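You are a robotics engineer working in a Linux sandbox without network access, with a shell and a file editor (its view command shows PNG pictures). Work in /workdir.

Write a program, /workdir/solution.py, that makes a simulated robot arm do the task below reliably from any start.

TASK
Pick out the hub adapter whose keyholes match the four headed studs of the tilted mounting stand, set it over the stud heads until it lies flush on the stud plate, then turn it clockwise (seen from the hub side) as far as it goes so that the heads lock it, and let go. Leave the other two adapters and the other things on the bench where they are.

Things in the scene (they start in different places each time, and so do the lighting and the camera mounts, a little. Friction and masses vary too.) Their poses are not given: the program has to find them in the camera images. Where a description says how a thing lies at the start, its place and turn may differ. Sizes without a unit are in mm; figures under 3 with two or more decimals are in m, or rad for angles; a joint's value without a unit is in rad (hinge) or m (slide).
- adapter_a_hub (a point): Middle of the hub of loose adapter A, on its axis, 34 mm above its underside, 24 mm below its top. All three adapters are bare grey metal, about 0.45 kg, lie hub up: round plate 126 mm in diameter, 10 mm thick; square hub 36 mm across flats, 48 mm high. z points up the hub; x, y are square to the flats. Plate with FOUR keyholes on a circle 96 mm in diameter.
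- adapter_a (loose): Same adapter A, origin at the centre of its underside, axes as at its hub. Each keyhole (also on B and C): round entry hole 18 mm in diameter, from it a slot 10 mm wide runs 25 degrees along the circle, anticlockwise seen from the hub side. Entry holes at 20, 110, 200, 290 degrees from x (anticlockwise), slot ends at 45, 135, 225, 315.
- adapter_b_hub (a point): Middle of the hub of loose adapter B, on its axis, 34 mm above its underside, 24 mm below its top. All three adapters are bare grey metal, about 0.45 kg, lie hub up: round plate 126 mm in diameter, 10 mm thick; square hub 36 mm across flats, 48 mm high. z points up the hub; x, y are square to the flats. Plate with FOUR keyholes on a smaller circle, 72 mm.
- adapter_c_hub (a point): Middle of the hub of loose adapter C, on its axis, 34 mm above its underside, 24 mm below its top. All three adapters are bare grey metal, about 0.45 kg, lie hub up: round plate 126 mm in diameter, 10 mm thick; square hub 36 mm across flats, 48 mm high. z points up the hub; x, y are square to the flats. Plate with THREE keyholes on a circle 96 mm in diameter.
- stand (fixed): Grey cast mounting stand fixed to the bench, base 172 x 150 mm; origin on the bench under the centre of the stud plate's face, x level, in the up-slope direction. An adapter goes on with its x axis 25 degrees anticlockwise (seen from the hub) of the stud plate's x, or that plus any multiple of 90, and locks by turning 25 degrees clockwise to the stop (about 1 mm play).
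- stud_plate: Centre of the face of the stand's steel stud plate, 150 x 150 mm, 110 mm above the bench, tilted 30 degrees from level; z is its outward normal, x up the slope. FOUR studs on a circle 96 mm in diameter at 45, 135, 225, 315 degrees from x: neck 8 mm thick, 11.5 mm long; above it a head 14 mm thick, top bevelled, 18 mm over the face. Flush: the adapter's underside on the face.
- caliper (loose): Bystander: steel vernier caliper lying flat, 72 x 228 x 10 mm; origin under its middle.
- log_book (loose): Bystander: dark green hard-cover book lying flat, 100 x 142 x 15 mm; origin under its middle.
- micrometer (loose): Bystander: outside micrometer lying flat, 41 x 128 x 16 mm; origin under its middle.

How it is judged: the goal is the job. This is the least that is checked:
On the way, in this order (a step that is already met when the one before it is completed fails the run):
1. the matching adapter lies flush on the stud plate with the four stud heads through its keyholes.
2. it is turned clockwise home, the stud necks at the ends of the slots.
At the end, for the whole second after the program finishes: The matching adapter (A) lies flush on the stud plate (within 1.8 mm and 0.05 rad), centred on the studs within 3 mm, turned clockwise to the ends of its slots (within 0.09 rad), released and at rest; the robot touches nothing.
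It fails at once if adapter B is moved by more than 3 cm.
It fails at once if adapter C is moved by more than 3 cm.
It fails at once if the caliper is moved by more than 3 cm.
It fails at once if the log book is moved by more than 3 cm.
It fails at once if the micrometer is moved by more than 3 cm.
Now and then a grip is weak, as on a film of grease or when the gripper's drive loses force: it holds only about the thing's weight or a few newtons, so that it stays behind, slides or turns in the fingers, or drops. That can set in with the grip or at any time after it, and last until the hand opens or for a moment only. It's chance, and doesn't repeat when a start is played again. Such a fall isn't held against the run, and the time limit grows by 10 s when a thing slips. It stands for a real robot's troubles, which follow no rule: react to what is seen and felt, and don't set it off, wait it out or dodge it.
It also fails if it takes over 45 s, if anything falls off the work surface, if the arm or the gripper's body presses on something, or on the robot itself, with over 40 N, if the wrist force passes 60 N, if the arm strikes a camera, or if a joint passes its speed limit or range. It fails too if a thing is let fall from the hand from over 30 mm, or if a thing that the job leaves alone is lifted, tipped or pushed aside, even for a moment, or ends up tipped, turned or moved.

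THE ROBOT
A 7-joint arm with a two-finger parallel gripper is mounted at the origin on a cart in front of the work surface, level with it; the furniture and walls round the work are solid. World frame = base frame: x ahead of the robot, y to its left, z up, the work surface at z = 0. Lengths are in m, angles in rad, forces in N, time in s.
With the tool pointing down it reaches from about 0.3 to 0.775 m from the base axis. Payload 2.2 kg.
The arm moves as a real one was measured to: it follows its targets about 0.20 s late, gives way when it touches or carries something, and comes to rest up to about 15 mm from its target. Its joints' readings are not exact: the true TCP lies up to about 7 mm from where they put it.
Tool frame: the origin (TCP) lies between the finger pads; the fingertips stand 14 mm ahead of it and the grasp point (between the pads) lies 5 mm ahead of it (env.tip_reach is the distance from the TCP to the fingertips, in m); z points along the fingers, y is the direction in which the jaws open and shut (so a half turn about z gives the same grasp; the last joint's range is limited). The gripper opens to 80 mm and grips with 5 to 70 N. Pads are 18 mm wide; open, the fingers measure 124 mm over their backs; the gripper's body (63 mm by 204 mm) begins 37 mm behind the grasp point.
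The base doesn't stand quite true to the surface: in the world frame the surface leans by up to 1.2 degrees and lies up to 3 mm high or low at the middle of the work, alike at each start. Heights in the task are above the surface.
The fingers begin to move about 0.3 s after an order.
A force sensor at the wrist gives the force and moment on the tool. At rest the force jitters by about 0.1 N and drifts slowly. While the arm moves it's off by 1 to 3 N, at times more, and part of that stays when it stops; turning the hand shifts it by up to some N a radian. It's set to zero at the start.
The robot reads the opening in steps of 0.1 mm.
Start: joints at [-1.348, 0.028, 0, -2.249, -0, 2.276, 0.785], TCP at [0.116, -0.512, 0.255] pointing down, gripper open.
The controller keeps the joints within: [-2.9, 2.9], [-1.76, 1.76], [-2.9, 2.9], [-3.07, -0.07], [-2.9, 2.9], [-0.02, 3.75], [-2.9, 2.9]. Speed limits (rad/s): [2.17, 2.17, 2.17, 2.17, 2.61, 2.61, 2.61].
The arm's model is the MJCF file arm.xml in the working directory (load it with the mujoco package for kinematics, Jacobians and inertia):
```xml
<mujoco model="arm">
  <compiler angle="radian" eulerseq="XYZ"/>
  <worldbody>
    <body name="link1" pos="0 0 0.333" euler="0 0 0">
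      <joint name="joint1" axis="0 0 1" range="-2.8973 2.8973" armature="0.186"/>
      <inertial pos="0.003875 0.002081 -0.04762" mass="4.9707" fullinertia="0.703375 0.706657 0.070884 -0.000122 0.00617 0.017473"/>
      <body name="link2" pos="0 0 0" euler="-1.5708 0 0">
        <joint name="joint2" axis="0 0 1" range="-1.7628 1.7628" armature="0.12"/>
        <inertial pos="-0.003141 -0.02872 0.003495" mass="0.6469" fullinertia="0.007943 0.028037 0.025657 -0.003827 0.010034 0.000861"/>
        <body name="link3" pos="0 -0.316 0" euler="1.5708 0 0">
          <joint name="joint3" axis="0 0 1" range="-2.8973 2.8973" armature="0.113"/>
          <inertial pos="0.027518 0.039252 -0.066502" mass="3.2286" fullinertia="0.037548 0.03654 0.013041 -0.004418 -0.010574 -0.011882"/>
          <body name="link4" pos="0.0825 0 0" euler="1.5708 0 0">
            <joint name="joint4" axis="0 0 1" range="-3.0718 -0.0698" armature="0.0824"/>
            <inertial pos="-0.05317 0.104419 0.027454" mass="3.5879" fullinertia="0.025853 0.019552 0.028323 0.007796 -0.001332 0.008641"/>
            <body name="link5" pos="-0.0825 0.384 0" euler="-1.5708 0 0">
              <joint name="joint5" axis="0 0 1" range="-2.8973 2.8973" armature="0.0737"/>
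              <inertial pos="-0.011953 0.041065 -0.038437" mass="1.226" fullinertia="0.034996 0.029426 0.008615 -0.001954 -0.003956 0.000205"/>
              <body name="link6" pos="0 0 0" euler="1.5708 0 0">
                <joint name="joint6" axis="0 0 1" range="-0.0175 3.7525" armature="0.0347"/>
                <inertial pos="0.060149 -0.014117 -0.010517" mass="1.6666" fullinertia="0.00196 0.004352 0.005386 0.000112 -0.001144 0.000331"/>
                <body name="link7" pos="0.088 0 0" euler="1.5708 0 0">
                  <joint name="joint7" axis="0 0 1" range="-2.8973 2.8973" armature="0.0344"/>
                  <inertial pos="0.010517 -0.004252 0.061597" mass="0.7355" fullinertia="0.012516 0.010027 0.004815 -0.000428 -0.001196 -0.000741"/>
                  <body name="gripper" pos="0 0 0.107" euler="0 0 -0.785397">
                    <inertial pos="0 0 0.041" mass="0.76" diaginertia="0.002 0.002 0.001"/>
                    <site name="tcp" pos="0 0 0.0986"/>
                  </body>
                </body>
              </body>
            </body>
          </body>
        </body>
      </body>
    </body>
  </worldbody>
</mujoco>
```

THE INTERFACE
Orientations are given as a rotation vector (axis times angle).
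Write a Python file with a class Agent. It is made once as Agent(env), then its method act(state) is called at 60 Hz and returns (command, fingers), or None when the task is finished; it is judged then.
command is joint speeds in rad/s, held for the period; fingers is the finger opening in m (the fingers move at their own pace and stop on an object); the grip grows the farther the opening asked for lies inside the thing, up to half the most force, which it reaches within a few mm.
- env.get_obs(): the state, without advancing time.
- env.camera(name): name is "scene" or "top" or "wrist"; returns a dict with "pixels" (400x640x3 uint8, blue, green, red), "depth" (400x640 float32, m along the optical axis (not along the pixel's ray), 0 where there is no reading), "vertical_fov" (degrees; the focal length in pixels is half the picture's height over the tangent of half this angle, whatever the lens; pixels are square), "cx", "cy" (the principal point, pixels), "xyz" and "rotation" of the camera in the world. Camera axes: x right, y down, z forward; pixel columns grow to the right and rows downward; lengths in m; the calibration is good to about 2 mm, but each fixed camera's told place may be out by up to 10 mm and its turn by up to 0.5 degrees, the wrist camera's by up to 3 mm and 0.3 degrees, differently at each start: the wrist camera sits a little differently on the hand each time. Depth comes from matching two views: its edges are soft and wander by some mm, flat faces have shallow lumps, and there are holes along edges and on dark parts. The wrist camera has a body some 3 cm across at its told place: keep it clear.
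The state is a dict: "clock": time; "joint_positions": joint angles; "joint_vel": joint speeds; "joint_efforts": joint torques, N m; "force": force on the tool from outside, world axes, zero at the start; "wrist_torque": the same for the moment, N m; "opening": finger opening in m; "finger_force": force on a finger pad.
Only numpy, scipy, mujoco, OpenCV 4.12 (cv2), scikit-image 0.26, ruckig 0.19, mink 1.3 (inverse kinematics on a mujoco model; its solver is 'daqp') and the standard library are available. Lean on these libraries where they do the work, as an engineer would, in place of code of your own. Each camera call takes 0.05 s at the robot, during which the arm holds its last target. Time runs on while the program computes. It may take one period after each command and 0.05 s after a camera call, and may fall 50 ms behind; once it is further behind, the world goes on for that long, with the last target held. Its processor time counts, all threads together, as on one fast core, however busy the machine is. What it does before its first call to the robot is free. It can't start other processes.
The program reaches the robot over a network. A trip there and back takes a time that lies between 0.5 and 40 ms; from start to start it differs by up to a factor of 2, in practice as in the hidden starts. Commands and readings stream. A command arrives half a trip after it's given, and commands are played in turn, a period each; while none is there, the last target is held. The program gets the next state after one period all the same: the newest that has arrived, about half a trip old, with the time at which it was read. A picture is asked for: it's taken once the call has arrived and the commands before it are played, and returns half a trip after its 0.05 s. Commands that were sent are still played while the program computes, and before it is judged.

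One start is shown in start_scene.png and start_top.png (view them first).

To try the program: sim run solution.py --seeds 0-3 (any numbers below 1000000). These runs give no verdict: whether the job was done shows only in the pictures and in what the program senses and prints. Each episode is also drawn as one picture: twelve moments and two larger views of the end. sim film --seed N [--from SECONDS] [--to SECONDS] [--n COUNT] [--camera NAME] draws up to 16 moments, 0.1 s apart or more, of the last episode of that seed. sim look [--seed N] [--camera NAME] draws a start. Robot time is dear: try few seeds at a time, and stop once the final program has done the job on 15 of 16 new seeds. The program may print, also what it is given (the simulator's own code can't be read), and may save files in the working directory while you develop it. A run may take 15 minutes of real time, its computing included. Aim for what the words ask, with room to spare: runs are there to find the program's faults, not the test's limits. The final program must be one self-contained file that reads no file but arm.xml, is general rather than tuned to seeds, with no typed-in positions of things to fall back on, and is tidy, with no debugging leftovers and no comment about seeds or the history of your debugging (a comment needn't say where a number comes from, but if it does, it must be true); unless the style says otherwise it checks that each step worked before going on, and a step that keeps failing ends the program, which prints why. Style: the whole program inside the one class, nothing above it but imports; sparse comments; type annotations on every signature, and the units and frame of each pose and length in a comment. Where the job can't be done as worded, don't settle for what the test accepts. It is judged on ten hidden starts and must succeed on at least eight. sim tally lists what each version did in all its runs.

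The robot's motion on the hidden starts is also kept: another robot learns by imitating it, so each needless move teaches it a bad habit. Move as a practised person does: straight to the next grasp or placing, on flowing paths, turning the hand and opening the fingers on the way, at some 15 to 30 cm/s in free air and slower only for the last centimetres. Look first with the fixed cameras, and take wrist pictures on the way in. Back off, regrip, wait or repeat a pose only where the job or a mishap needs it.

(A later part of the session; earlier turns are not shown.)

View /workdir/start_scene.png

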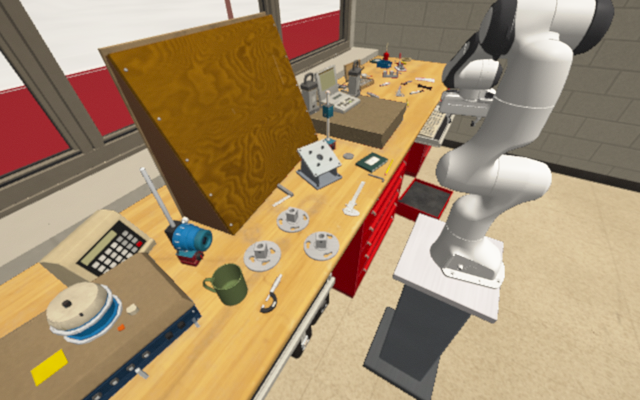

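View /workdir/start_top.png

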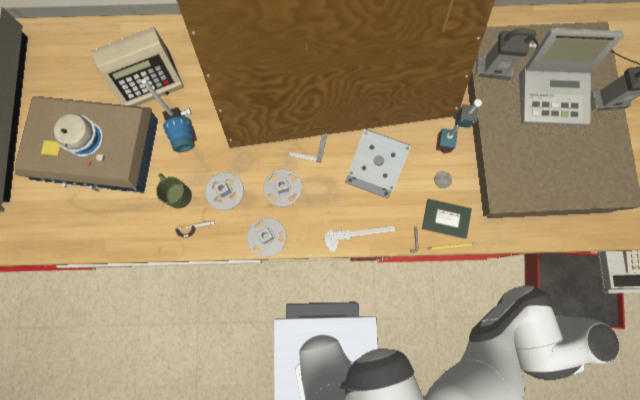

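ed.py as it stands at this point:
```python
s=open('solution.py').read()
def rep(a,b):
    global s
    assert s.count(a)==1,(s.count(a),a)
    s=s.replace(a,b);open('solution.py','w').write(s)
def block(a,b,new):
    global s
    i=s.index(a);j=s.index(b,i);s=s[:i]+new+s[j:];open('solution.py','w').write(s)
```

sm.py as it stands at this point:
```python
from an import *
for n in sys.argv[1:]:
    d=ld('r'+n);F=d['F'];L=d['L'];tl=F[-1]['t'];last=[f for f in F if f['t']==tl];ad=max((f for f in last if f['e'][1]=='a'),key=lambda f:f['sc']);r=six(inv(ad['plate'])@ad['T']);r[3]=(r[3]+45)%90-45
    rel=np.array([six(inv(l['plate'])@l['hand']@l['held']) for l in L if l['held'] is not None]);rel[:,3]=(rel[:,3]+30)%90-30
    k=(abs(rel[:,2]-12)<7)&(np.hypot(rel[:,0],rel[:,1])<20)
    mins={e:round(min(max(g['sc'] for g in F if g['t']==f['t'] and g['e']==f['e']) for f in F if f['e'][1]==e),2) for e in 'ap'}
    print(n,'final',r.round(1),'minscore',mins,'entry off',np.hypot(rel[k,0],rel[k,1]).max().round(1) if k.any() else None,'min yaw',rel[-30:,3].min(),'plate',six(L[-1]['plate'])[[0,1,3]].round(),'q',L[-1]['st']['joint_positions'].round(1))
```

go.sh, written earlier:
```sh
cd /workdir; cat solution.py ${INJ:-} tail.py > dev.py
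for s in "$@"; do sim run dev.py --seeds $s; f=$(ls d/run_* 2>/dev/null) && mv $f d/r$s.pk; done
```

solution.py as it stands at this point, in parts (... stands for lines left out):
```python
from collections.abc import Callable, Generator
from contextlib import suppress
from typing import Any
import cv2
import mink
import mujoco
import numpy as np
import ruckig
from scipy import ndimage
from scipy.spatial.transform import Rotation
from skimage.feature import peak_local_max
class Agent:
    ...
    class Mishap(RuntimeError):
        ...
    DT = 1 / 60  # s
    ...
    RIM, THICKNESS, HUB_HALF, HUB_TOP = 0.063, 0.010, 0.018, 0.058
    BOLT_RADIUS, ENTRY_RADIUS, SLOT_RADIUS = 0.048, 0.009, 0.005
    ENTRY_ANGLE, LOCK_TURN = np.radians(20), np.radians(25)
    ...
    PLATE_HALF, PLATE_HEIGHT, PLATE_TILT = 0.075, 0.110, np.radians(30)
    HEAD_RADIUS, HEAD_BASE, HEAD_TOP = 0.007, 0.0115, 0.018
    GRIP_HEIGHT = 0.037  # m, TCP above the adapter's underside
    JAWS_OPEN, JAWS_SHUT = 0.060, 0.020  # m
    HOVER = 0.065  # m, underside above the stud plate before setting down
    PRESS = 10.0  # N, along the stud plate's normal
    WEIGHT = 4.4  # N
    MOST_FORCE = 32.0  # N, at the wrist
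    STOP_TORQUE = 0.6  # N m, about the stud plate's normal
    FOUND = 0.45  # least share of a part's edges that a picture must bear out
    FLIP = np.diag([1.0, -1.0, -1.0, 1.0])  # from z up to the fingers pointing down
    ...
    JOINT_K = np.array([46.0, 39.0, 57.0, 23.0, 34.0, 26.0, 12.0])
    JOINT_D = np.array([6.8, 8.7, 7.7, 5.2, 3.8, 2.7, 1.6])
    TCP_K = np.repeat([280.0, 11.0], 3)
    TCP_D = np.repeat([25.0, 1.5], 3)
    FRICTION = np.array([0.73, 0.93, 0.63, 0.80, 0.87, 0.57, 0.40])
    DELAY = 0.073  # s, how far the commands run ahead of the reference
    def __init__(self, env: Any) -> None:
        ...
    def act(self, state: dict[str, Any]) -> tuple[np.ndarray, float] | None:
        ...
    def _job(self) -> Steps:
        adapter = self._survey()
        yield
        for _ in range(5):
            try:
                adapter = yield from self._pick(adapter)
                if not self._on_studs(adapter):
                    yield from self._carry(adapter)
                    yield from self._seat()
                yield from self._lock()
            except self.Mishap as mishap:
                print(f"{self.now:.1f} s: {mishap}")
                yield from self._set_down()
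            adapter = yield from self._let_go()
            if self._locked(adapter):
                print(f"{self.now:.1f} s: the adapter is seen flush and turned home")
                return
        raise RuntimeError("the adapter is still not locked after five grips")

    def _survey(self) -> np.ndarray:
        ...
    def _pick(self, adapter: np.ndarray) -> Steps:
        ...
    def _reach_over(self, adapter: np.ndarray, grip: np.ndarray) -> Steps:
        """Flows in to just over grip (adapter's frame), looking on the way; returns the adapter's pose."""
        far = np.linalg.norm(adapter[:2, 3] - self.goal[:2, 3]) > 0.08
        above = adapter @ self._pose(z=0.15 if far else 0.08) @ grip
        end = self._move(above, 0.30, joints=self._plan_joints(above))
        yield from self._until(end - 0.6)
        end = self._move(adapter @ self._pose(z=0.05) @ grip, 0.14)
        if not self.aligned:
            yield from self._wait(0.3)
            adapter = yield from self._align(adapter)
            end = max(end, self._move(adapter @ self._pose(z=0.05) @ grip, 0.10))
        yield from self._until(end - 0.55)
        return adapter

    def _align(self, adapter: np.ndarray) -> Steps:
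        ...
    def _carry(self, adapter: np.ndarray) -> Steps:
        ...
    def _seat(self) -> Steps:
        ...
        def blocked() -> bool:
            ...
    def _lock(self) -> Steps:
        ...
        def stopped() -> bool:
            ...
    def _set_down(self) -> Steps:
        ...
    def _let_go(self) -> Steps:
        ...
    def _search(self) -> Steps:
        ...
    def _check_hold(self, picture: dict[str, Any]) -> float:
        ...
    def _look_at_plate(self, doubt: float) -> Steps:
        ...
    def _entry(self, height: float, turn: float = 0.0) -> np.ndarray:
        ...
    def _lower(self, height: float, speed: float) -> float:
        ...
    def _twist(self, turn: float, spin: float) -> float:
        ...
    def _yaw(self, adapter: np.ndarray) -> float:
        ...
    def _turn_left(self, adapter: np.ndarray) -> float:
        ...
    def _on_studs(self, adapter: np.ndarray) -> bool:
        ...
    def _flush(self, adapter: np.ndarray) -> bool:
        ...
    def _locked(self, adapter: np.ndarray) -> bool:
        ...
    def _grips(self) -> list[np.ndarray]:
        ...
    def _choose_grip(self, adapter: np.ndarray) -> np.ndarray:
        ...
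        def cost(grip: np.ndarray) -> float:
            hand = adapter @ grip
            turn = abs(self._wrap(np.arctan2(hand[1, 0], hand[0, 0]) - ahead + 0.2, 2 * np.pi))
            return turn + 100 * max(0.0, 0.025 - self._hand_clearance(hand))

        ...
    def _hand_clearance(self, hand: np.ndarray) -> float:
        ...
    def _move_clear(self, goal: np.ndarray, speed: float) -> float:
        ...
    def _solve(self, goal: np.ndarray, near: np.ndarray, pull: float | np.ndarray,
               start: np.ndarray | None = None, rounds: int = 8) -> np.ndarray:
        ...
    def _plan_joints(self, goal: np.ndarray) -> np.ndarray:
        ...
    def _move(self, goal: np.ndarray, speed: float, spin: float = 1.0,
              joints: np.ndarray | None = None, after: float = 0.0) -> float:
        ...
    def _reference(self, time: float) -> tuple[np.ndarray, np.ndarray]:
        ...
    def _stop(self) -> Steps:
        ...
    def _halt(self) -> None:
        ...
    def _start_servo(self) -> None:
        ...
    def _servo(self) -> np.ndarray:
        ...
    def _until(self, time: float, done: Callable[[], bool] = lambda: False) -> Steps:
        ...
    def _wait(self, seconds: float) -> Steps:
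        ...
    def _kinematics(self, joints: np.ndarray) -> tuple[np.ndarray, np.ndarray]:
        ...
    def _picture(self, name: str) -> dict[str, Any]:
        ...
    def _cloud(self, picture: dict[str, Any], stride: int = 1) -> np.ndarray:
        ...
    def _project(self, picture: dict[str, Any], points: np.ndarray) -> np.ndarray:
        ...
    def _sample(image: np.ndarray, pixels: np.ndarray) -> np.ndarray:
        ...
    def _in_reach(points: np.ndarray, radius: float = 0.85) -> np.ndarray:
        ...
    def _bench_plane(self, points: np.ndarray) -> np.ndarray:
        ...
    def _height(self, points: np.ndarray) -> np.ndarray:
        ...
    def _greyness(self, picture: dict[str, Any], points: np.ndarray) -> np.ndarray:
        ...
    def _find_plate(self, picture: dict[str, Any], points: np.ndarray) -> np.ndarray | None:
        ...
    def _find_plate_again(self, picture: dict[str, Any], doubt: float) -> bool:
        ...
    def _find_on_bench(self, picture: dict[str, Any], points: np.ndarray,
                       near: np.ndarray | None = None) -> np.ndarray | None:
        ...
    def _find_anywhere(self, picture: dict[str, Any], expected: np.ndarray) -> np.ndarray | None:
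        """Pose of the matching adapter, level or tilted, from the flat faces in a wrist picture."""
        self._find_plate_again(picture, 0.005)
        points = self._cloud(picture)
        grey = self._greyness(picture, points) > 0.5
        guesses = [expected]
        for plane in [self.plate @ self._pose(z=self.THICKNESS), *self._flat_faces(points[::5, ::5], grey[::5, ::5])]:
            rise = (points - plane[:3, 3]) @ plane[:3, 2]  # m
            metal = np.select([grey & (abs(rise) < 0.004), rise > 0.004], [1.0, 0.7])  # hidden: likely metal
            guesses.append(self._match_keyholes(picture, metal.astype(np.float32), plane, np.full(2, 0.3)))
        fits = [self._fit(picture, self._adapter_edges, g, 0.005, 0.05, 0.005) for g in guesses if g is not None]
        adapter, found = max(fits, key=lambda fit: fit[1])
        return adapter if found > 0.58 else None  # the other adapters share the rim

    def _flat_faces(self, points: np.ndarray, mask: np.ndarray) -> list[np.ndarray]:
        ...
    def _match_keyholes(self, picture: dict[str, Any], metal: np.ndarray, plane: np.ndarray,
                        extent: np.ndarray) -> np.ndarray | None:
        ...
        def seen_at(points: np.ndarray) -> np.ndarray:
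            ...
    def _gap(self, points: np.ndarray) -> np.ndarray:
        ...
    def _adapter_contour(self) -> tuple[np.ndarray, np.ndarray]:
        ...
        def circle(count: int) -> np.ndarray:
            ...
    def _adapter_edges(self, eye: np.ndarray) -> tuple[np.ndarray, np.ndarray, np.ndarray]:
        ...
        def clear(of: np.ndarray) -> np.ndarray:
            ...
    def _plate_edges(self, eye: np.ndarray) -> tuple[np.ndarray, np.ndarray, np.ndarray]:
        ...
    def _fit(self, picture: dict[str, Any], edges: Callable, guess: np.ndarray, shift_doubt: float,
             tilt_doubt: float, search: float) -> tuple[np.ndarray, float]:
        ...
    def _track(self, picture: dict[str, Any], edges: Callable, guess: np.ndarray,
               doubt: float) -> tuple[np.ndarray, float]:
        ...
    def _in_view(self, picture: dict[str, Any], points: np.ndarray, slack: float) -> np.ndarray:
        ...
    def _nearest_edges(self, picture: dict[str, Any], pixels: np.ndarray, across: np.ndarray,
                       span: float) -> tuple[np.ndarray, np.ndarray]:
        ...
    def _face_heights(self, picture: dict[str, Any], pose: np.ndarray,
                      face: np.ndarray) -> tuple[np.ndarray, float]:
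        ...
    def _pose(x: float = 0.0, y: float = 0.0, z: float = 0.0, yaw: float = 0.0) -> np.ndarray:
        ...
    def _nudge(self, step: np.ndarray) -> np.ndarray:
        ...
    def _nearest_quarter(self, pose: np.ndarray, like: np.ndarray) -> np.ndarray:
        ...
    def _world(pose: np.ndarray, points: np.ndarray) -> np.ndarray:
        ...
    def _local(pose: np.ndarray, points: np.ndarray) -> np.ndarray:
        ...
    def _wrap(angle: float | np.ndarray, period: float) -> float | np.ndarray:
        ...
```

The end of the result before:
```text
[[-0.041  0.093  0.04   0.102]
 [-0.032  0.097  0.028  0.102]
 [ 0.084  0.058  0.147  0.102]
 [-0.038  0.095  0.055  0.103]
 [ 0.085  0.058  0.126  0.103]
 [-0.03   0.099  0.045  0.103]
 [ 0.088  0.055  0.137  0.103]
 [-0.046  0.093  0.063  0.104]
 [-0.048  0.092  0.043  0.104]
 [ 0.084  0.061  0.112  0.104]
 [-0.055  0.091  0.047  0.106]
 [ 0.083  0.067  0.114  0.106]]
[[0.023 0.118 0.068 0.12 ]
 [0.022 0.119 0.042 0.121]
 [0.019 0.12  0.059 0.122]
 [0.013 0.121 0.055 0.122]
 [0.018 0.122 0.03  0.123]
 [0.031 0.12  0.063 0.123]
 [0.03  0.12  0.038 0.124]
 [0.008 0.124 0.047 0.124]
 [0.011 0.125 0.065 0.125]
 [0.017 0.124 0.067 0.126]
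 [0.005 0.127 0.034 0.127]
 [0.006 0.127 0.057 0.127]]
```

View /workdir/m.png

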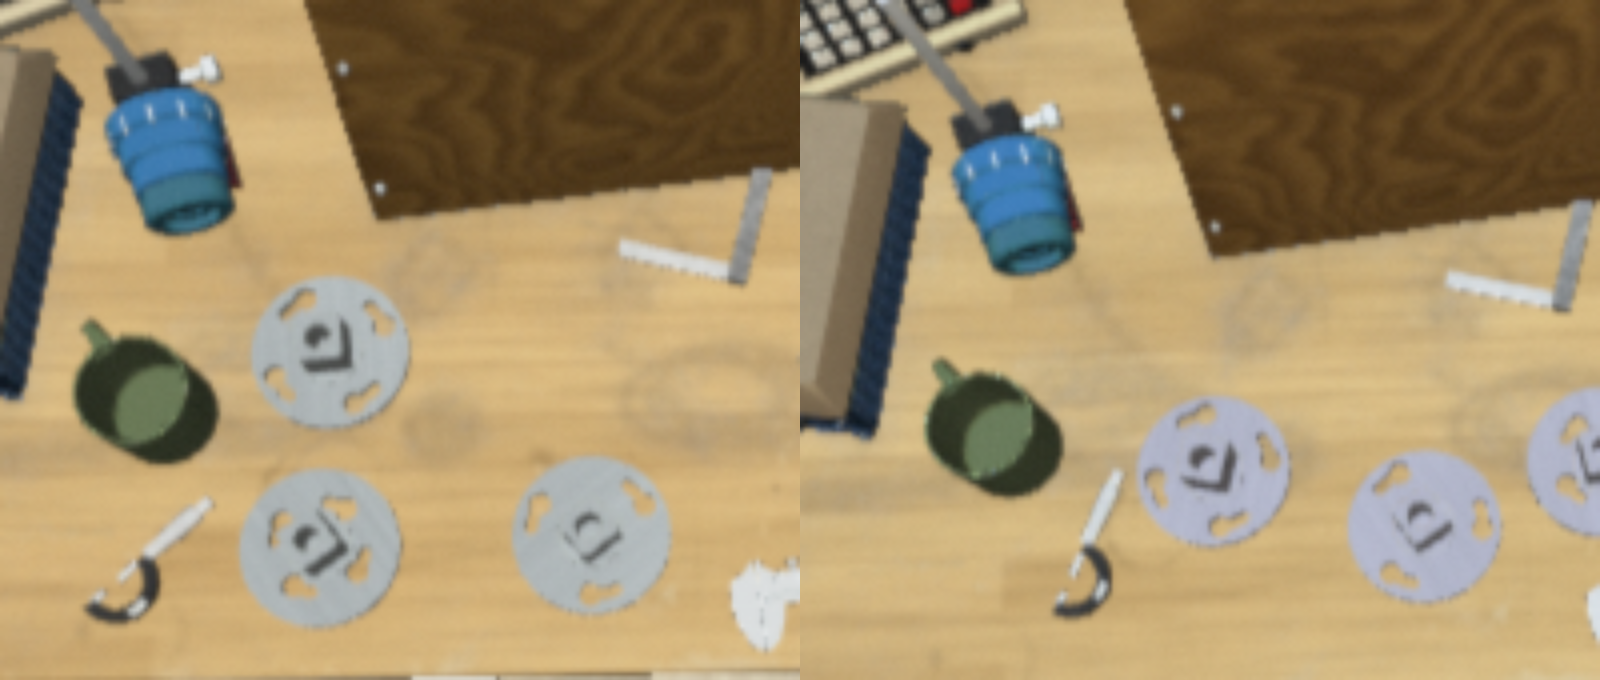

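```bash
cd /workdir; python - <<'E'
from ed import *
rep('''        yield from self._until(end - 0.6)
        end = self._move(adapter @ self._pose(z=0.05) @ grip, 0.14)''','''        cramped = self._hand_clearance(adapter @ grip) < self.CLEARANCE
        yield from self._until(end - 0.6)
        end = self._move(adapter @ self._pose(z=0.05) @ grip, 0.09 if cramped else 0.14)''')
rep("max(0.0, 0.025 - self._hand","max(0.0, self.CLEARANCE - self._hand")
rep("    PRESS = ","    CLEARANCE = 0.025  # m, wanted between the hand and other things\n    PRESS = ")
E
cat > inja.py <<'E'

_A0=Agent
class Agent(_A0):
    n=0
    def _find_plate_again(s,*a):
        r=super()._find_plate_again(*a);s.n+=1
        if s.n==2: s.plate=s.plate@s._pose(.006,.008)
        return r
E
cat > injb.py <<'E'

_A0=Agent
class Agent(_A0):
    n=0;k=0
    def _seat(s):
        s.n+=1
        if s.n==1: raise s.Mishap('test')
        yield from super()._seat()
    def _find_anywhere(s,*a):
        s.k+=1
        return None if s.k<3 else super()._find_anywhere(*a)
E
INJ=inja.py bash go.sh 15 | tee o.txt; python sm.py 15; grep -q error o.txt || { INJ=injb.py bash go.sh 7; python sm.py 7; }; python an.py 15 | tail -18
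```

View /workdir/m.png

```text
seed 15: ran (16.78 s, 0.12 s of it while the program computed)
  peaks (forces smoothed over 0.04 s; joint_speed as a share of its limit): {'wrist_N': 27.61, 'joint_speed': 0.45}
  printed:
    9.7 s: the adapter does not lie flush
    15.3 s: the adapter is seen flush and turned home
    0.0: 0.12:_pick/_reach_over 3.84:_pick 5.12:_carry 8.08:_seat 12.04:_lock 13.88:_let_go 15.32:
seed 15 drawn, picture: /workdir/pics/film_28_15.png
1 run
15 final [-1.8  0.1 -0.   2.4  0.1  0.1] minscore {'a': 0.64, 'p': 0.71} entry off 16.7 min yaw -1.0400000000000063 plate [ 553. -190.  -48.] q [ 1.1  0.4 -1.3 -2.5  0.3  3.1  1.3]
seed 7: ran (27.04 s, 0.2 s of it while the program computed)
  peaks (forces smoothed over 0.04 s; joint_speed as a share of its limit): {'wrist_N': 14.71, 'joint_speed': 0.36}
  printed:
    8.4 s: test
    25.6 s: the adapter is seen flush and turned home
    0.0: 0.12:_pick/_reach_over 4.39:_pick 5.67:_carry 8.43:_set_down/_stop 8.73:_set_down 13.18:_let_go 13.63:_let_go/_search 16.07:_pick/_reach_over 16.94:_pick 18.23:_carry 21.0:_seat/_seat 22.38:_lock 24.21:_let_go 25.59:
seed 7 drawn, picture: /workdir/pics/film_29_7.png
1 run
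7 final [-2.   0.1 -0.1  1.8  0.1  0.1] minscore {'a': 0.69, 'p': 0.88} entry off 0.6 min yaw -1.0 plate [ 597. -147.  -41.] q [ 0.9  0.3 -1.1 -2.4 -0.1  3.   1.5]
7.48 pl 0.71 d [ 8.4 -7.2  3.5  0.3 -2.5  1.6] world [ 556.4 -192.4  120.2  -47.8  -30.3   -0.4] 
7.48 pl 0.71 d [ 9.1 -6.7  3.5 -0.7 -2.5  1.6] world [ 557.1 -192.6  120.6  -48.9  -30.3    0.1] 
8.08 ad 0.81 d [ 0.1 -0.1 -0.   0.  -0.2 -0.4] hand [ -2.    2.5 -36.8  90.1  -0.1   0.2] [ -2.    2.7  42.5 114.5  -0.1   1.1]
8.08 pl 0.94 d [-3.7 -1.2  0.3 -0.2  0.1 -0.1] world [ 553.3 -190.7  118.6  -48.   -30.3   -0.4] 
9.07 ad 0.71 d [-0.1  0.1  0.1  0.1  0.2  0.4] hand [ -2.    2.4 -36.7  90.2   0.1   0.6] [  4.3   4.4  17.2 114.7  -0.6  -0.6]
9.07 pl 0.12 d [-1.7 -2.3 -0.3  1.7 -0.  -0.1] world [ 560.1 -189.8  120.6  -46.   -30.3   -1.5] 
9.07 pl 0.23 d [-3.7 -4.4 -0.4  3.2 -0.3 -0.1] world [ 557.5 -190.   119.4  -44.3  -30.5   -2.3] 
9.07 pl 0.71 d [-6.2 -8.2 -0.5  0.  -0.3  0. ] world [ 553.2 -190.9  118.1  -48.   -30.6   -0.4] 
9.72 ad 0.73 d [-0.   0.2  0.1  0.   0.1  0.4] hand [ -2.3   2.3 -36.7  90.2   0.2   1. ] [ 10.4  12.5  17.6 114.7  -0.6  -0.3]
9.72 pl 0.97 d [-0.2 -0.   0.  -0.  -0.  -0. ] world [ 553.1 -190.8  118.   -48.   -30.6   -0.4] 
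10.66 ad 0.79 d [ 0.1 -0.3 -0.1 -0.1 -0.3 -0.6] hand [ -2.    2.4 -36.8  90.1  -0.1   0.4] [  0.   -0.2  27.  114.8  -0.2  -0.5]
10.66 pl 0.96 d [-0.3  0.4  0.2  0.   0.  -0.1] world [ 553.2 -190.3  118.1  -48.   -30.5   -0.5] 
12.04 ad 0.69 d [ 0.1  0.1  0.1 -0.   0.2  0.1] hand [ -2.    2.5 -36.7  90.    0.1   0.5] [ -0.1  -0.2  -0.  115.    0.2   0.1]
12.04 pl 0.96 d [-0.4 -0.3 -0.2 -0.   0.   0.1] world [ 552.8 -190.3  117.8  -48.   -30.5   -0.4] 
15.32 pl 0.98 d [ 2.2  0.6  0.5 -0.  -0.   0.2] world [ 554.3 -191.1  119.3  -48.   -30.5   -0.2] 
15.32 ad 0.64 d [ 0.6  0.6  0.4  3.4 -0.2  0. ] hand [ -2.6   2.4 -95.8  93.5   0.4   0.6] [-1.8  0.1 -0.  92.4  0.1  0.1]
15.32 ad 0.62 d [-1.8  0.2 -0.  -0.6  0.  -0. ] hand [ -2.6   2.4 -95.8   3.6   0.5  -0.4] [-1.8  0.1 -0.   2.4  0.  -0. ]
15.32 ad 0.62 d [ 2.5  0.1 -0.4  2.2  0.5 -0.3] hand [  -2.6    2.4  -95.8 -176.5   -0.6    0.5] [  -1.8    0.1   -0.  -177.6   -0.     0.1]
```

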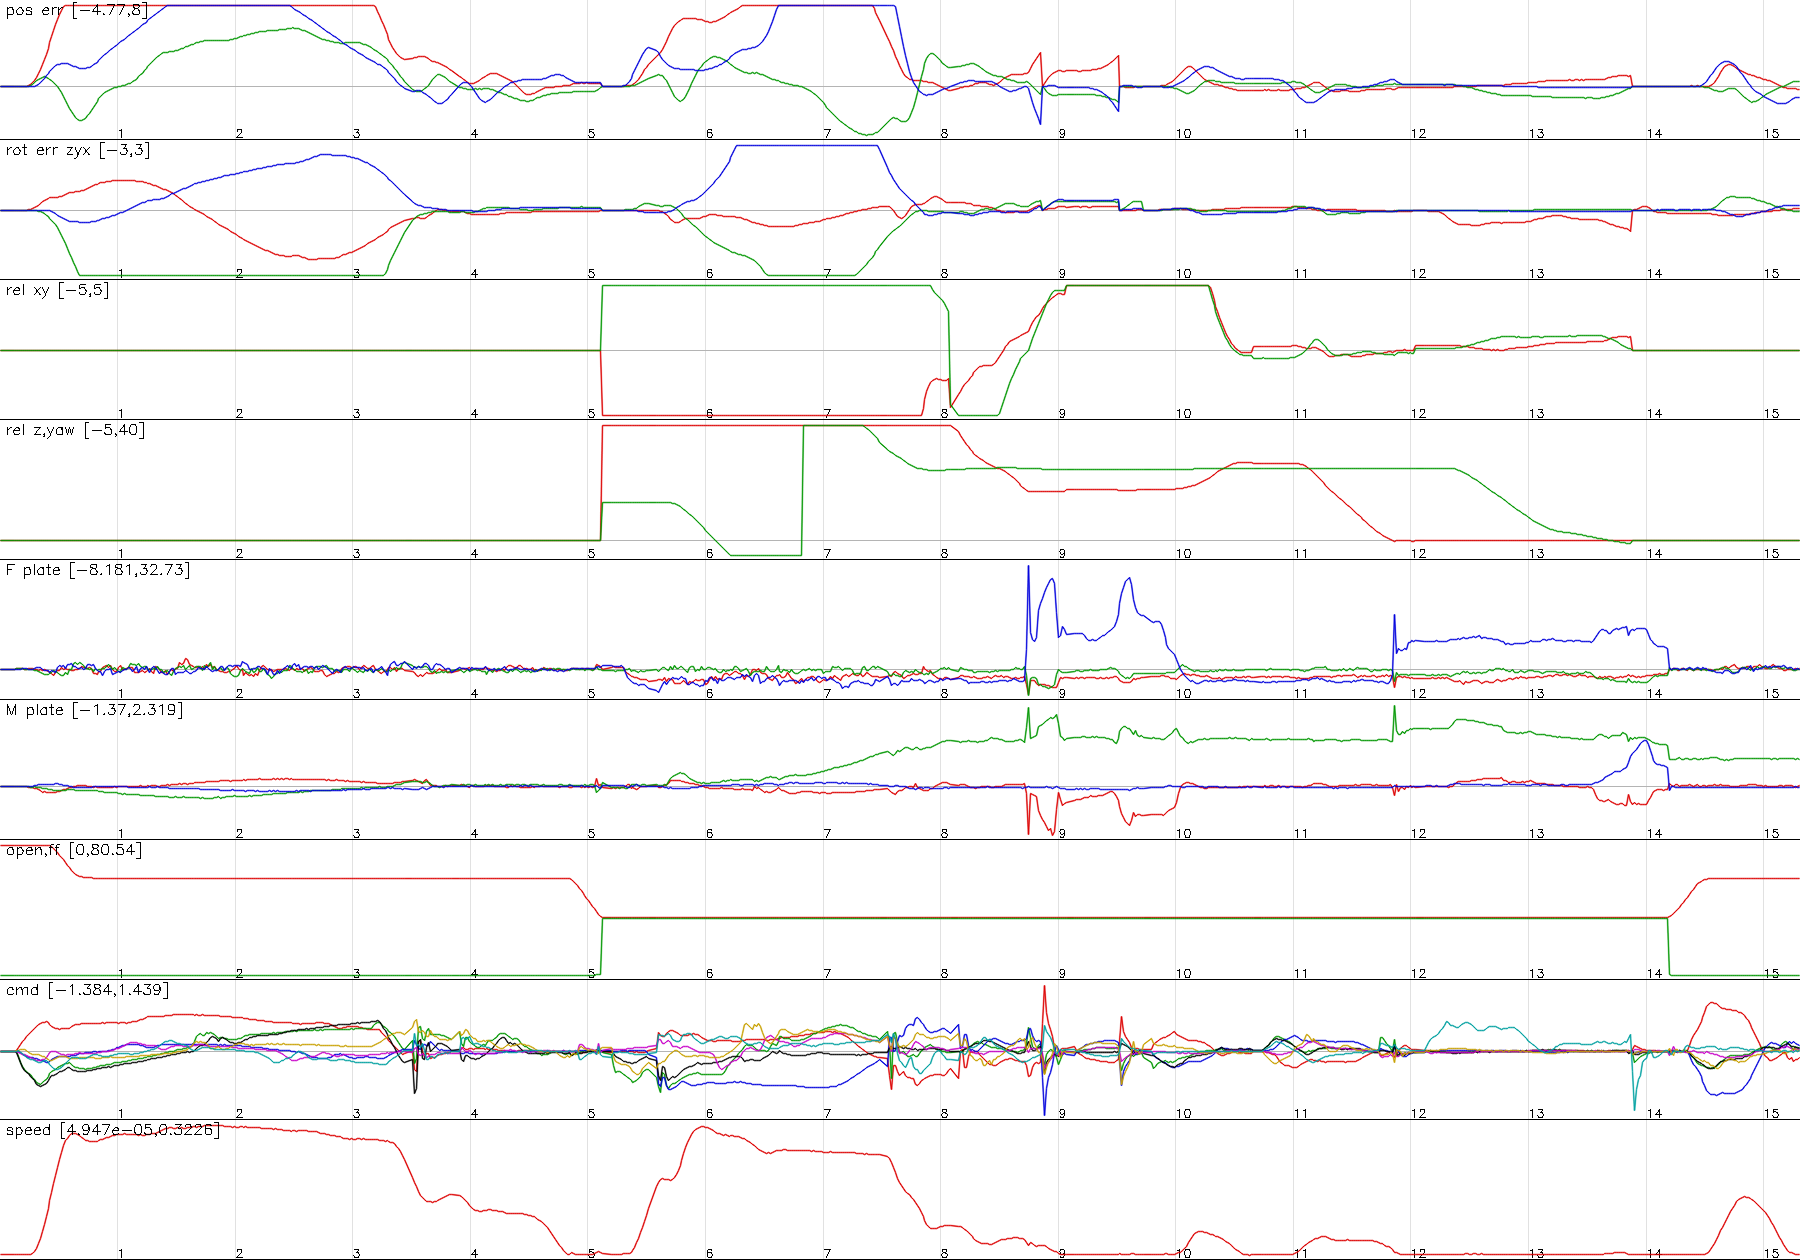

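```bash
cd /workdir; python - <<'E'
from ed import *
rep("- ahead + 0.2, 2","- ahead + 0.35, 2")
rep("        return adapter if found > 0.58 else None  # the other adapters share the rim","""        enough = self.FOUND if self._on_studs(adapter) else 0.58  # the others on the bench have the same rim
        return adapter if found > enough else None""")
rep('''                print(f"{self.now:.1f} s: the adapter is seen flush and turned home")''','''                off = np.linalg.norm(self._local(self.plate, adapter[:3, 3]))  # m
                print(f"{self.now:.1f} s: locked; seen flush, {1000 * off:.1f} mm off centre, "
                      f"{self._turn_left(adapter):.3f} rad from home")''')
E
awk 'length>120' solution.py; sed -n '/def _set_down/,/def _check_hold/p' solution.py; sim run solution.py --seeds 100-103
```

```text
    def _set_down(self) -> Steps:
        """Stops, and if the adapter is still in the hand, rests it on the studs or the bench."""
        try:
            yield from self._stop()
            if self.held is None:
                return
            with suppress(self.Mishap):
                self._check_hold(self._picture("wrist"))
            adapter = self.hand @ self.held
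            if self._on_studs(adapter):
                return
            down = self._nearest_quarter(self.spot, adapter) @ np.linalg.inv(self.held)
            if np.linalg.norm(adapter[:2, 3] - self.spot[:2, 3]) > 0.03:
                self.touching = False
                self.wrench[:3] = [0, 0, self.WEIGHT]
                if self._height(adapter[:3, 3]) > self.PLATE_HEIGHT:
                    yield from self._until(self._move(self.goal @ self._pose(z=-0.03), 0.15) - 0.3)
                above = down.copy()
                above[2, 3] = max(self.goal[2, 3], down[2, 3])
                yield from self._until(self._move(above, 0.25, joints=self._plan_joints(above)) - 0.3)
            end = self._move(down, 0.12)
            yield from self._until(end - 0.3)
            self.touching = True
            yield from self._until(end)
        except self.Mishap as mishap:
            print(f"{self.now:.1f} s: {mishap}")
            yield from self._stop()

    def _let_go(self) -> Steps:
        """Opens the hand and finds the adapter again; returns its pose."""
        expected = self.spot if self.held is None else self.hand @ self.held
        withdraw = self._on_studs(expected) and self._turn_left(expected) < 0.05
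        self._halt()
        self.held, self.jaws = None, self.JAWS_OPEN
        self.wrench[:] = 0
        yield from self._until(self.now + 1.5, lambda: self.state["opening"] > 2 * self.HUB_HALF + 0.010)
        self.touching = False
        if withdraw:
            away = self.goal @ self._pose(z=-0.06)
            yield from self._until(self._move(away, 0.15, joints=self._solve(away, self.goal_joints, 0.015)))
        adapter = self._find_anywhere(self._picture("wrist"), expected)
        if adapter is None:
            adapter = yield from self._search()
        return adapter

    def _search(self) -> Steps:
        """Looks from higher up, then where a fixed camera suggests; returns the adapter's pose."""
        yield from self._until(self._move(self.goal @ self._pose(z=-0.05), 0.2) - 0.35)
        for name in (None, "top", "scene"):
            hint = self.goal
            if name is not None:
                picture = self._picture(name)
                hint = self._find_on_bench(picture, self._cloud(picture))
            if hint is None:
                continue
            x, y = hint[:2, 3]  # m, world
            view = self._pose(x, y, 0.28, np.arctan2(y, x)) @ self.FLIP
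            yield from self._until(self._move(view, 0.25, joints=self._plan_joints(view)))
            adapter = self._find_anywhere(self._picture("wrist"), self.spot)
            if adapter is not None:
                return adapter
        raise RuntimeError("the adapter is not seen lying hub up anywhere")

    def _check_hold(self, picture: dict[str, Any]) -> float:
seed 100: ran (14.5 s, 0.12 s of it while the program computed)
  peaks (forces smoothed over 0.04 s; joint_speed as a share of its limit): {'wrist_N': 9.65, 'joint_speed': 0.4}
  printed:
    13.1 s: locked; seen flush, 1.8 mm off centre, 0.040 rad from home
seed 101: ran (13.77 s, 0.12 s of it while the program computed)
  peaks (forces smoothed over 0.04 s; joint_speed as a share of its limit): {'wrist_N': 14.46, 'joint_speed': 0.33}
  printed:
    12.4 s: locked; seen flush, 1.9 mm off centre, 0.040 rad from home
seed 102: ran (13.11 s, 0.12 s of it while the program computed)
  peaks (forces smoothed over 0.04 s; joint_speed as a share of its limit): {'wrist_N': 15.55, 'joint_speed': 0.38}
  printed:
    11.8 s: locked; seen flush, 2.1 mm off centre, 0.042 rad from home
seed 103: ran (12.66 s, 0.1 s of it while the program computed)
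  peaks (forces smoothed over 0.04 s; joint_speed as a share of its limit): {'wrist_N': 13.88, 'joint_speed': 0.38}
  printed:
    11.2 s: locked; seen flush, 1.9 mm off centre, 0.038 rad from home
seed 100 drawn, picture: /workdir/pics/film_33_100.png
seed 101 drawn, picture: /workdir/pics/film_33_101.png
seed 102 drawn, picture: /workdir/pics/film_33_102.png
seed 103 drawn, picture: /workdir/pics/film_33_103.png
4 run
```

```bash
cd /workdir; sim run solution.py --seeds 104-109 | grep -v -e printed -e drawn
```

View /workdir/pics/film_33_100.png

```text
seed 104: ran (14.24 s, 0.23 s of it while the program computed)
  peaks (forces smoothed over 0.04 s; joint_speed as a share of its limit): {'wrist_N': 15.08, 'joint_speed': 0.38}
    12.7 s: locked; seen flush, 2.2 mm off centre, 0.039 rad from home
seed 105: ran (13.5 s, 0.08 s of it while the program computed)
  peaks (forces smoothed over 0.04 s; joint_speed as a share of its limit): {'wrist_N': 15.51, 'joint_speed': 0.33}
    12.1 s: locked; seen flush, 1.7 mm off centre, 0.045 rad from home
seed 106: ran (13.62 s, 0.12 s of it while the program computed)
  peaks (forces smoothed over 0.04 s; joint_speed as a share of its limit): {'wrist_N': 14.51, 'joint_speed': 0.34}
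    12.1 s: locked; seen flush, 1.6 mm off centre, 0.039 rad from home
seed 107: ran (12.26 s, 0.12 s of it while the program computed)
  peaks (forces smoothed over 0.04 s; joint_speed as a share of its limit): {'wrist_N': 14.88, 'joint_speed': 0.36}
    10.8 s: locked; seen flush, 1.9 mm off centre, 0.044 rad from home
seed 108: ran (12.58 s, 0.07 s of it while the program computed)
  peaks (forces smoothed over 0.04 s; joint_speed as a share of its limit): {'wrist_N': 14.5, 'joint_speed': 0.32}
    11.2 s: locked; seen flush, 1.6 mm off centre, 0.042 rad from home
seed 109: ran (12.52 s)
  peaks (forces smoothed over 0.04 s; joint_speed as a share of its limit): {'wrist_N': 15.72, 'joint_speed': 0.39}
    11.2 s: locked; seen flush, 1.6 mm off centre, 0.042 rad from home
6 run
```

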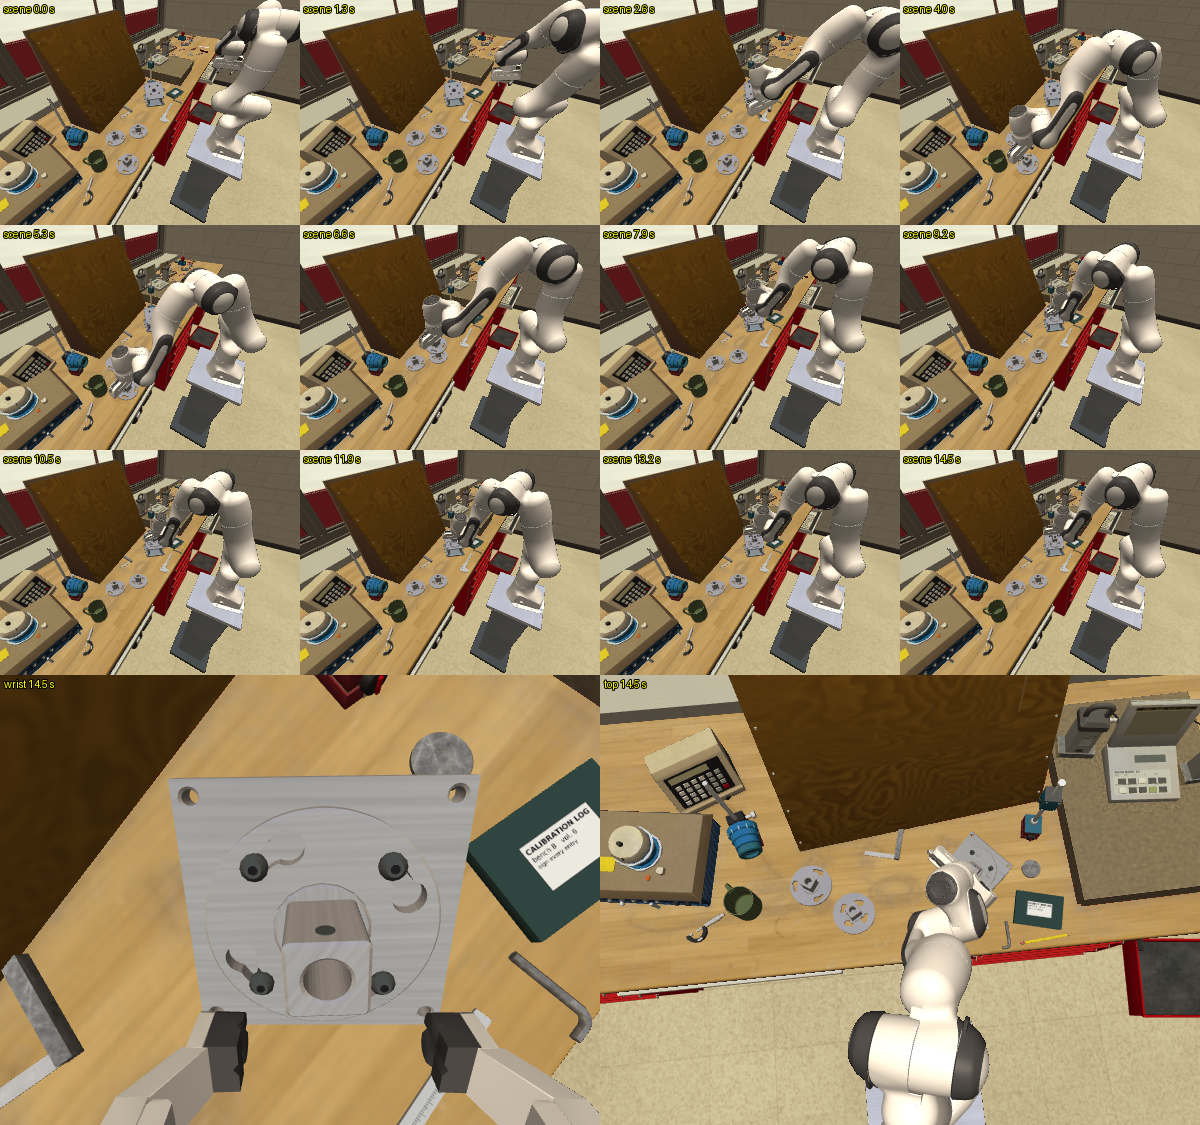

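```bash
cd /workdir; sim run solution.py --seeds 110-115 | grep -v -e printed -e drawn; python -c "
import cv2,glob,numpy as np
T=[]
for s in range(100,116):
    im=cv2.imread(glob.glob(f'pics/film_*_{s}.png')[0]);a=im[70:215,50:210];b=im[520:665,950:1110]
    w=cv2.resize(im[750:1060,150:500],(250,218));d=cv2.resize(np.hstack([a,b]),(480,218),interpolation=cv2.INTER_CUBIC)
    t=np.hstack([d,w]);cv2.putText(t,str(s),(3,15),0,.6,(0,255,255),2);T.append(t)
T+=[T[0]*0]*2
cv2.imwrite('m.png',np.vstack([np.hstack(T[i:i+3]) for i in range(0,18,3)]))"; sim tally
```

View /workdir/m.png

```text
seed 110: ran (13.74 s, 0.06 s of it while the program computed)
  peaks (forces smoothed over 0.04 s; joint_speed as a share of its limit): {'wrist_N': 15.51, 'joint_speed': 0.44}
    12.3 s: locked; seen flush, 1.3 mm off centre, 0.043 rad from home
seed 111: ran (14.17 s, 0.05 s of it while the program computed)
  peaks (forces smoothed over 0.04 s; joint_speed as a share of its limit): {'wrist_N': 14.72, 'joint_speed': 0.31}
    12.8 s: locked; seen flush, 1.6 mm off centre, 0.040 rad from home
seed 112: ran (14.21 s, 0.06 s of it while the program computed)
  peaks (forces smoothed over 0.04 s; joint_speed as a share of its limit): {'wrist_N': 16.19, 'joint_speed': 0.38}
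    12.8 s: locked; seen flush, 1.5 mm off centre, 0.042 rad from home
seed 113: ran (12.66 s, 0.11 s of it while the program computed)
  peaks (forces smoothed over 0.04 s; joint_speed as a share of its limit): {'wrist_N': 14.43, 'joint_speed': 0.31}
    11.2 s: locked; seen flush, 1.9 mm off centre, 0.041 rad from home
seed 114: ran (13.25 s, 0.12 s of it while the program computed)
  peaks (forces smoothed over 0.04 s; joint_speed as a share of its limit): {'wrist_N': 14.76, 'joint_speed': 0.33}
    11.8 s: locked; seen flush, 1.7 mm off centre, 0.044 rad from home
seed 115: ran (12.98 s, 0.21 s of it while the program computed)
  peaks (forces smoothed over 0.04 s; joint_speed as a share of its limit): {'wrist_N': 14.03, 'joint_speed': 0.32}
    11.5 s: locked; seen flush, 1.6 mm off centre, 0.040 rad from home
6 run
versions 1-8: 18 runs
version 9, dev.py: 1 runs, on seeds 11; peak wrist force 0 N, highest fall 0 mm, largest shift of a thing to be left alone 0 mm
version 10, dev.py: 1 runs, on seeds 8; peak wrist force 14 N, highest fall 2 mm, largest shift of a thing to be left alone 0 mm
version 11, dev.py: 1 runs, on seeds 9; peak wrist force 7 N, highest fall 697 mm, largest shift of a thing to be left alone 4 mm
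version 12, dev.py: 1 runs, on seeds 10; peak wrist force 42 N, highest fall 4 mm, largest shift of a thing to be left alone 1 mm
version 13, dev.py: 1 runs, on seeds 11; peak wrist force 13 N, highest fall 0 mm, largest shift of a thing to be left alone 0 mm
version 14, dev.py: 1 runs, on seeds 12; peak wrist force 14 N, highest fall 87 mm, largest shift of a thing to be left alone 0 mm
version 15, dev.py: 1 runs, on seeds 13; peak wrist force 25 N, highest fall 3 mm, largest shift of a thing to be left alone 0 mm
version 16, dev.py: 1 runs, on seeds 11; peak wrist force 11 N, highest fall 0 mm, largest shift of a thing to be left alone 0 mm
version 17, dev.py: 1 runs, on seeds 14; peak wrist force 11 N, highest fall 83 mm, largest shift of a thing to be left alone 2 mm
version 18, dev.py: 1 runs, on seeds 15; peak wrist force 28 N, highest fall 0 mm, largest shift of a thing to be left alone 0 mm
version 19, dev.py: 1 runs, on seeds 7; peak wrist force 15 N, highest fall 0 mm, largest shift of a thing to be left alone 0 mm
version 20, solution.py as it stands: 16 runs, on seeds 100-115; peak wrist force 16 N, highest fall 0 mm, largest shift of a thing to be left alone 0 mm
```

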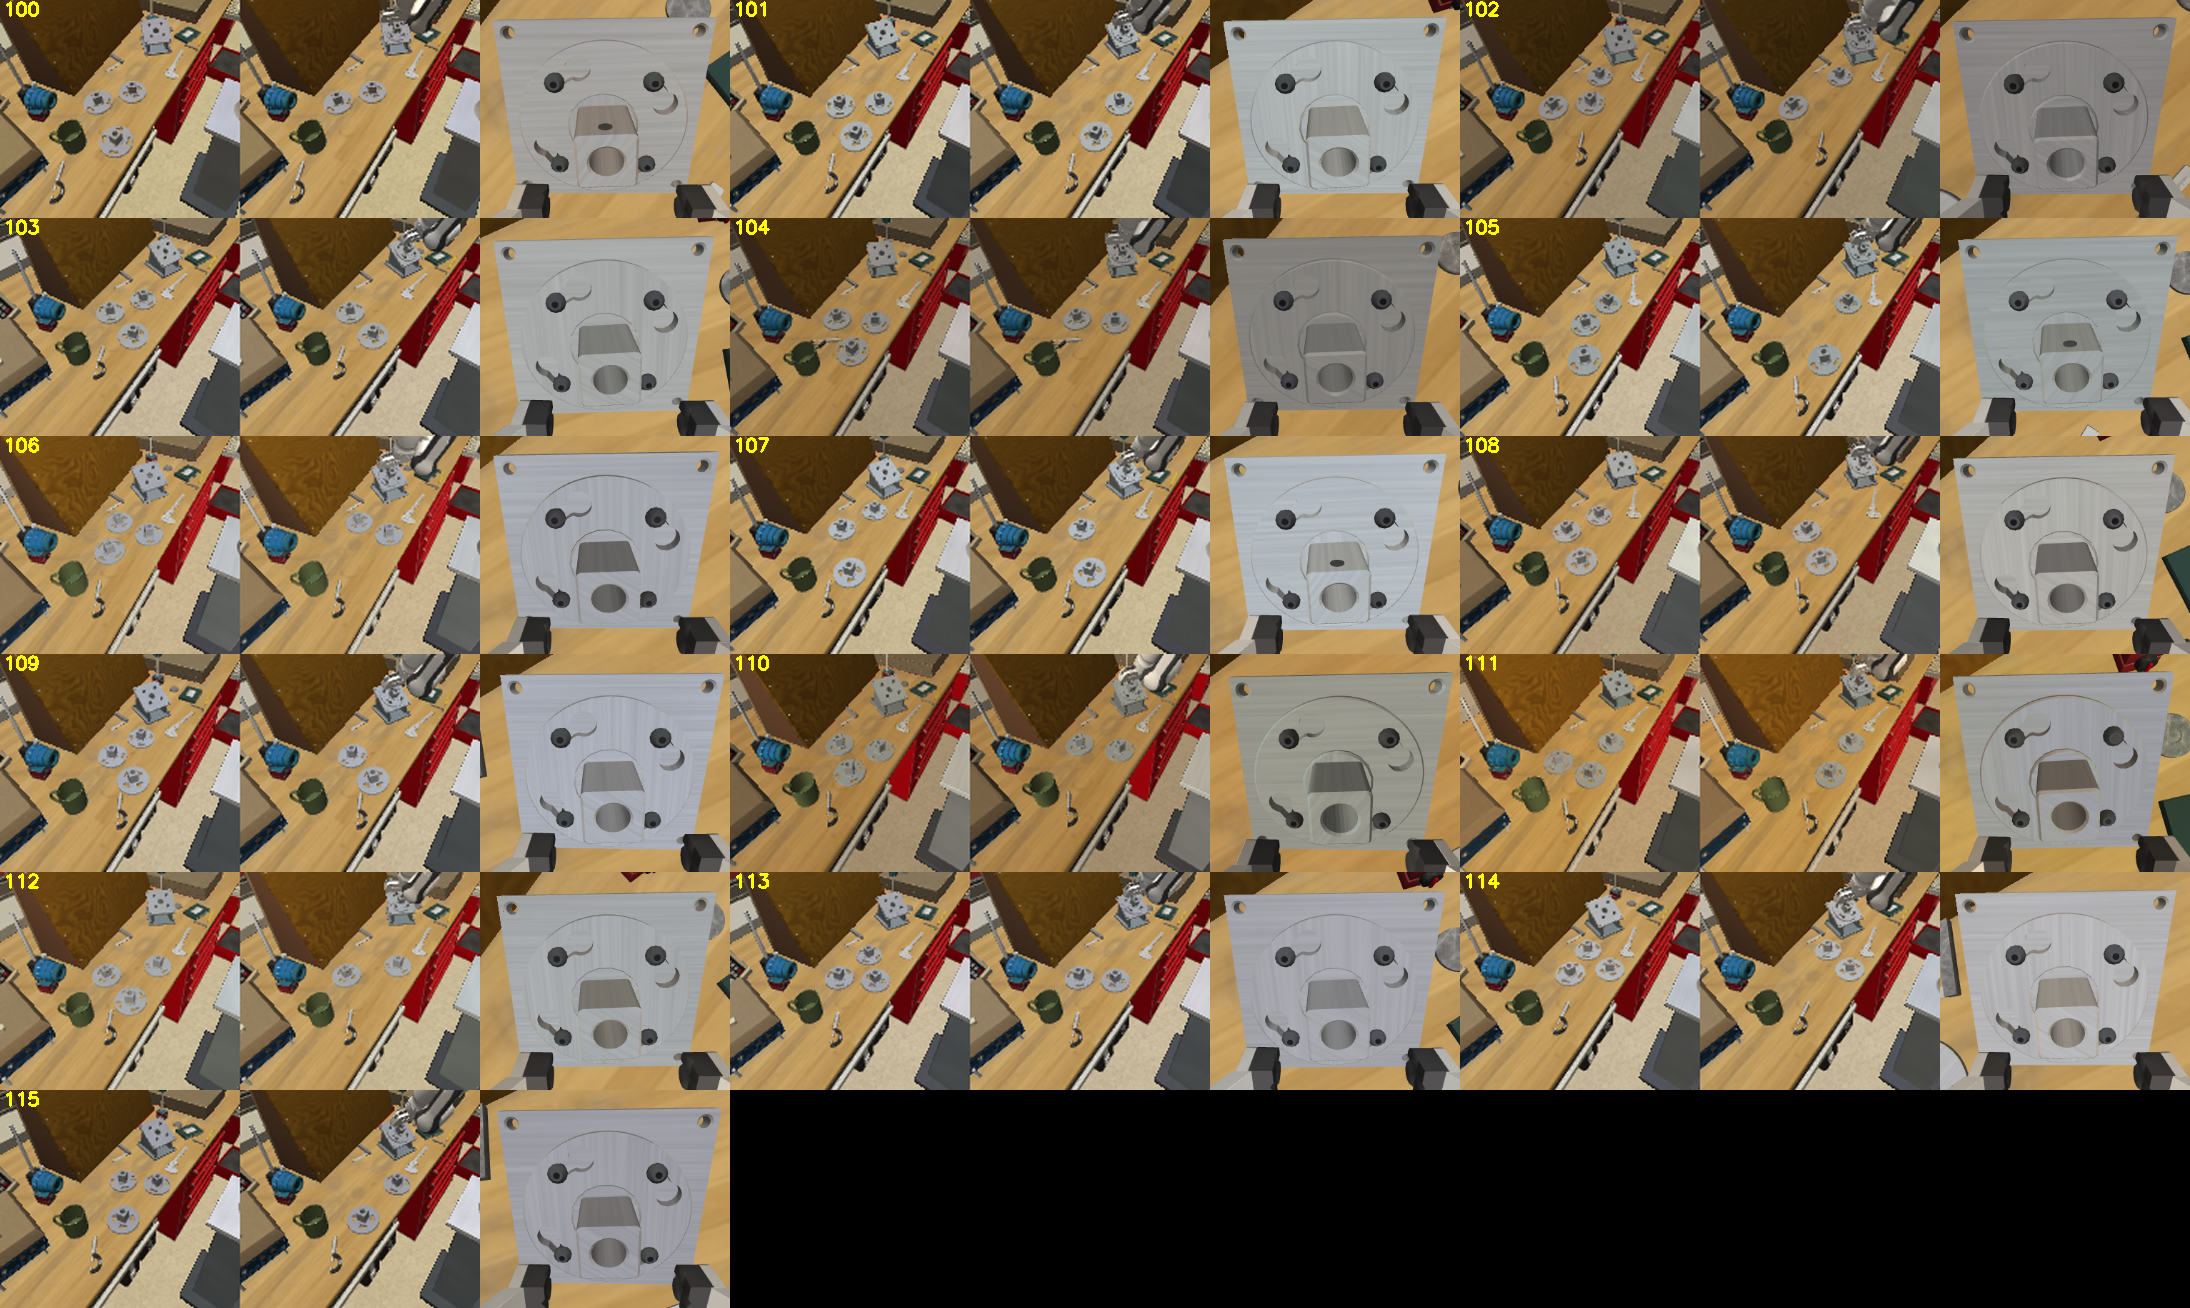

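```bash
cd /workdir; mkdir -p /tmp/scratch; for f in *; do case $f in solution.py|arm.xml|start_*.png|pics) ;; *) mv $f /tmp/scratch/;; esac; done; ls; sim tally | tail -1
```

```text
arm.xml
pics
solution.py
start_scene.png
start_top.png
version 20, solution.py as it stands: 16 runs, on seeds 100-115; peak wrist force 16 N, highest fall 0 mm, largest shift of a thing to be left alone 0 mm
```

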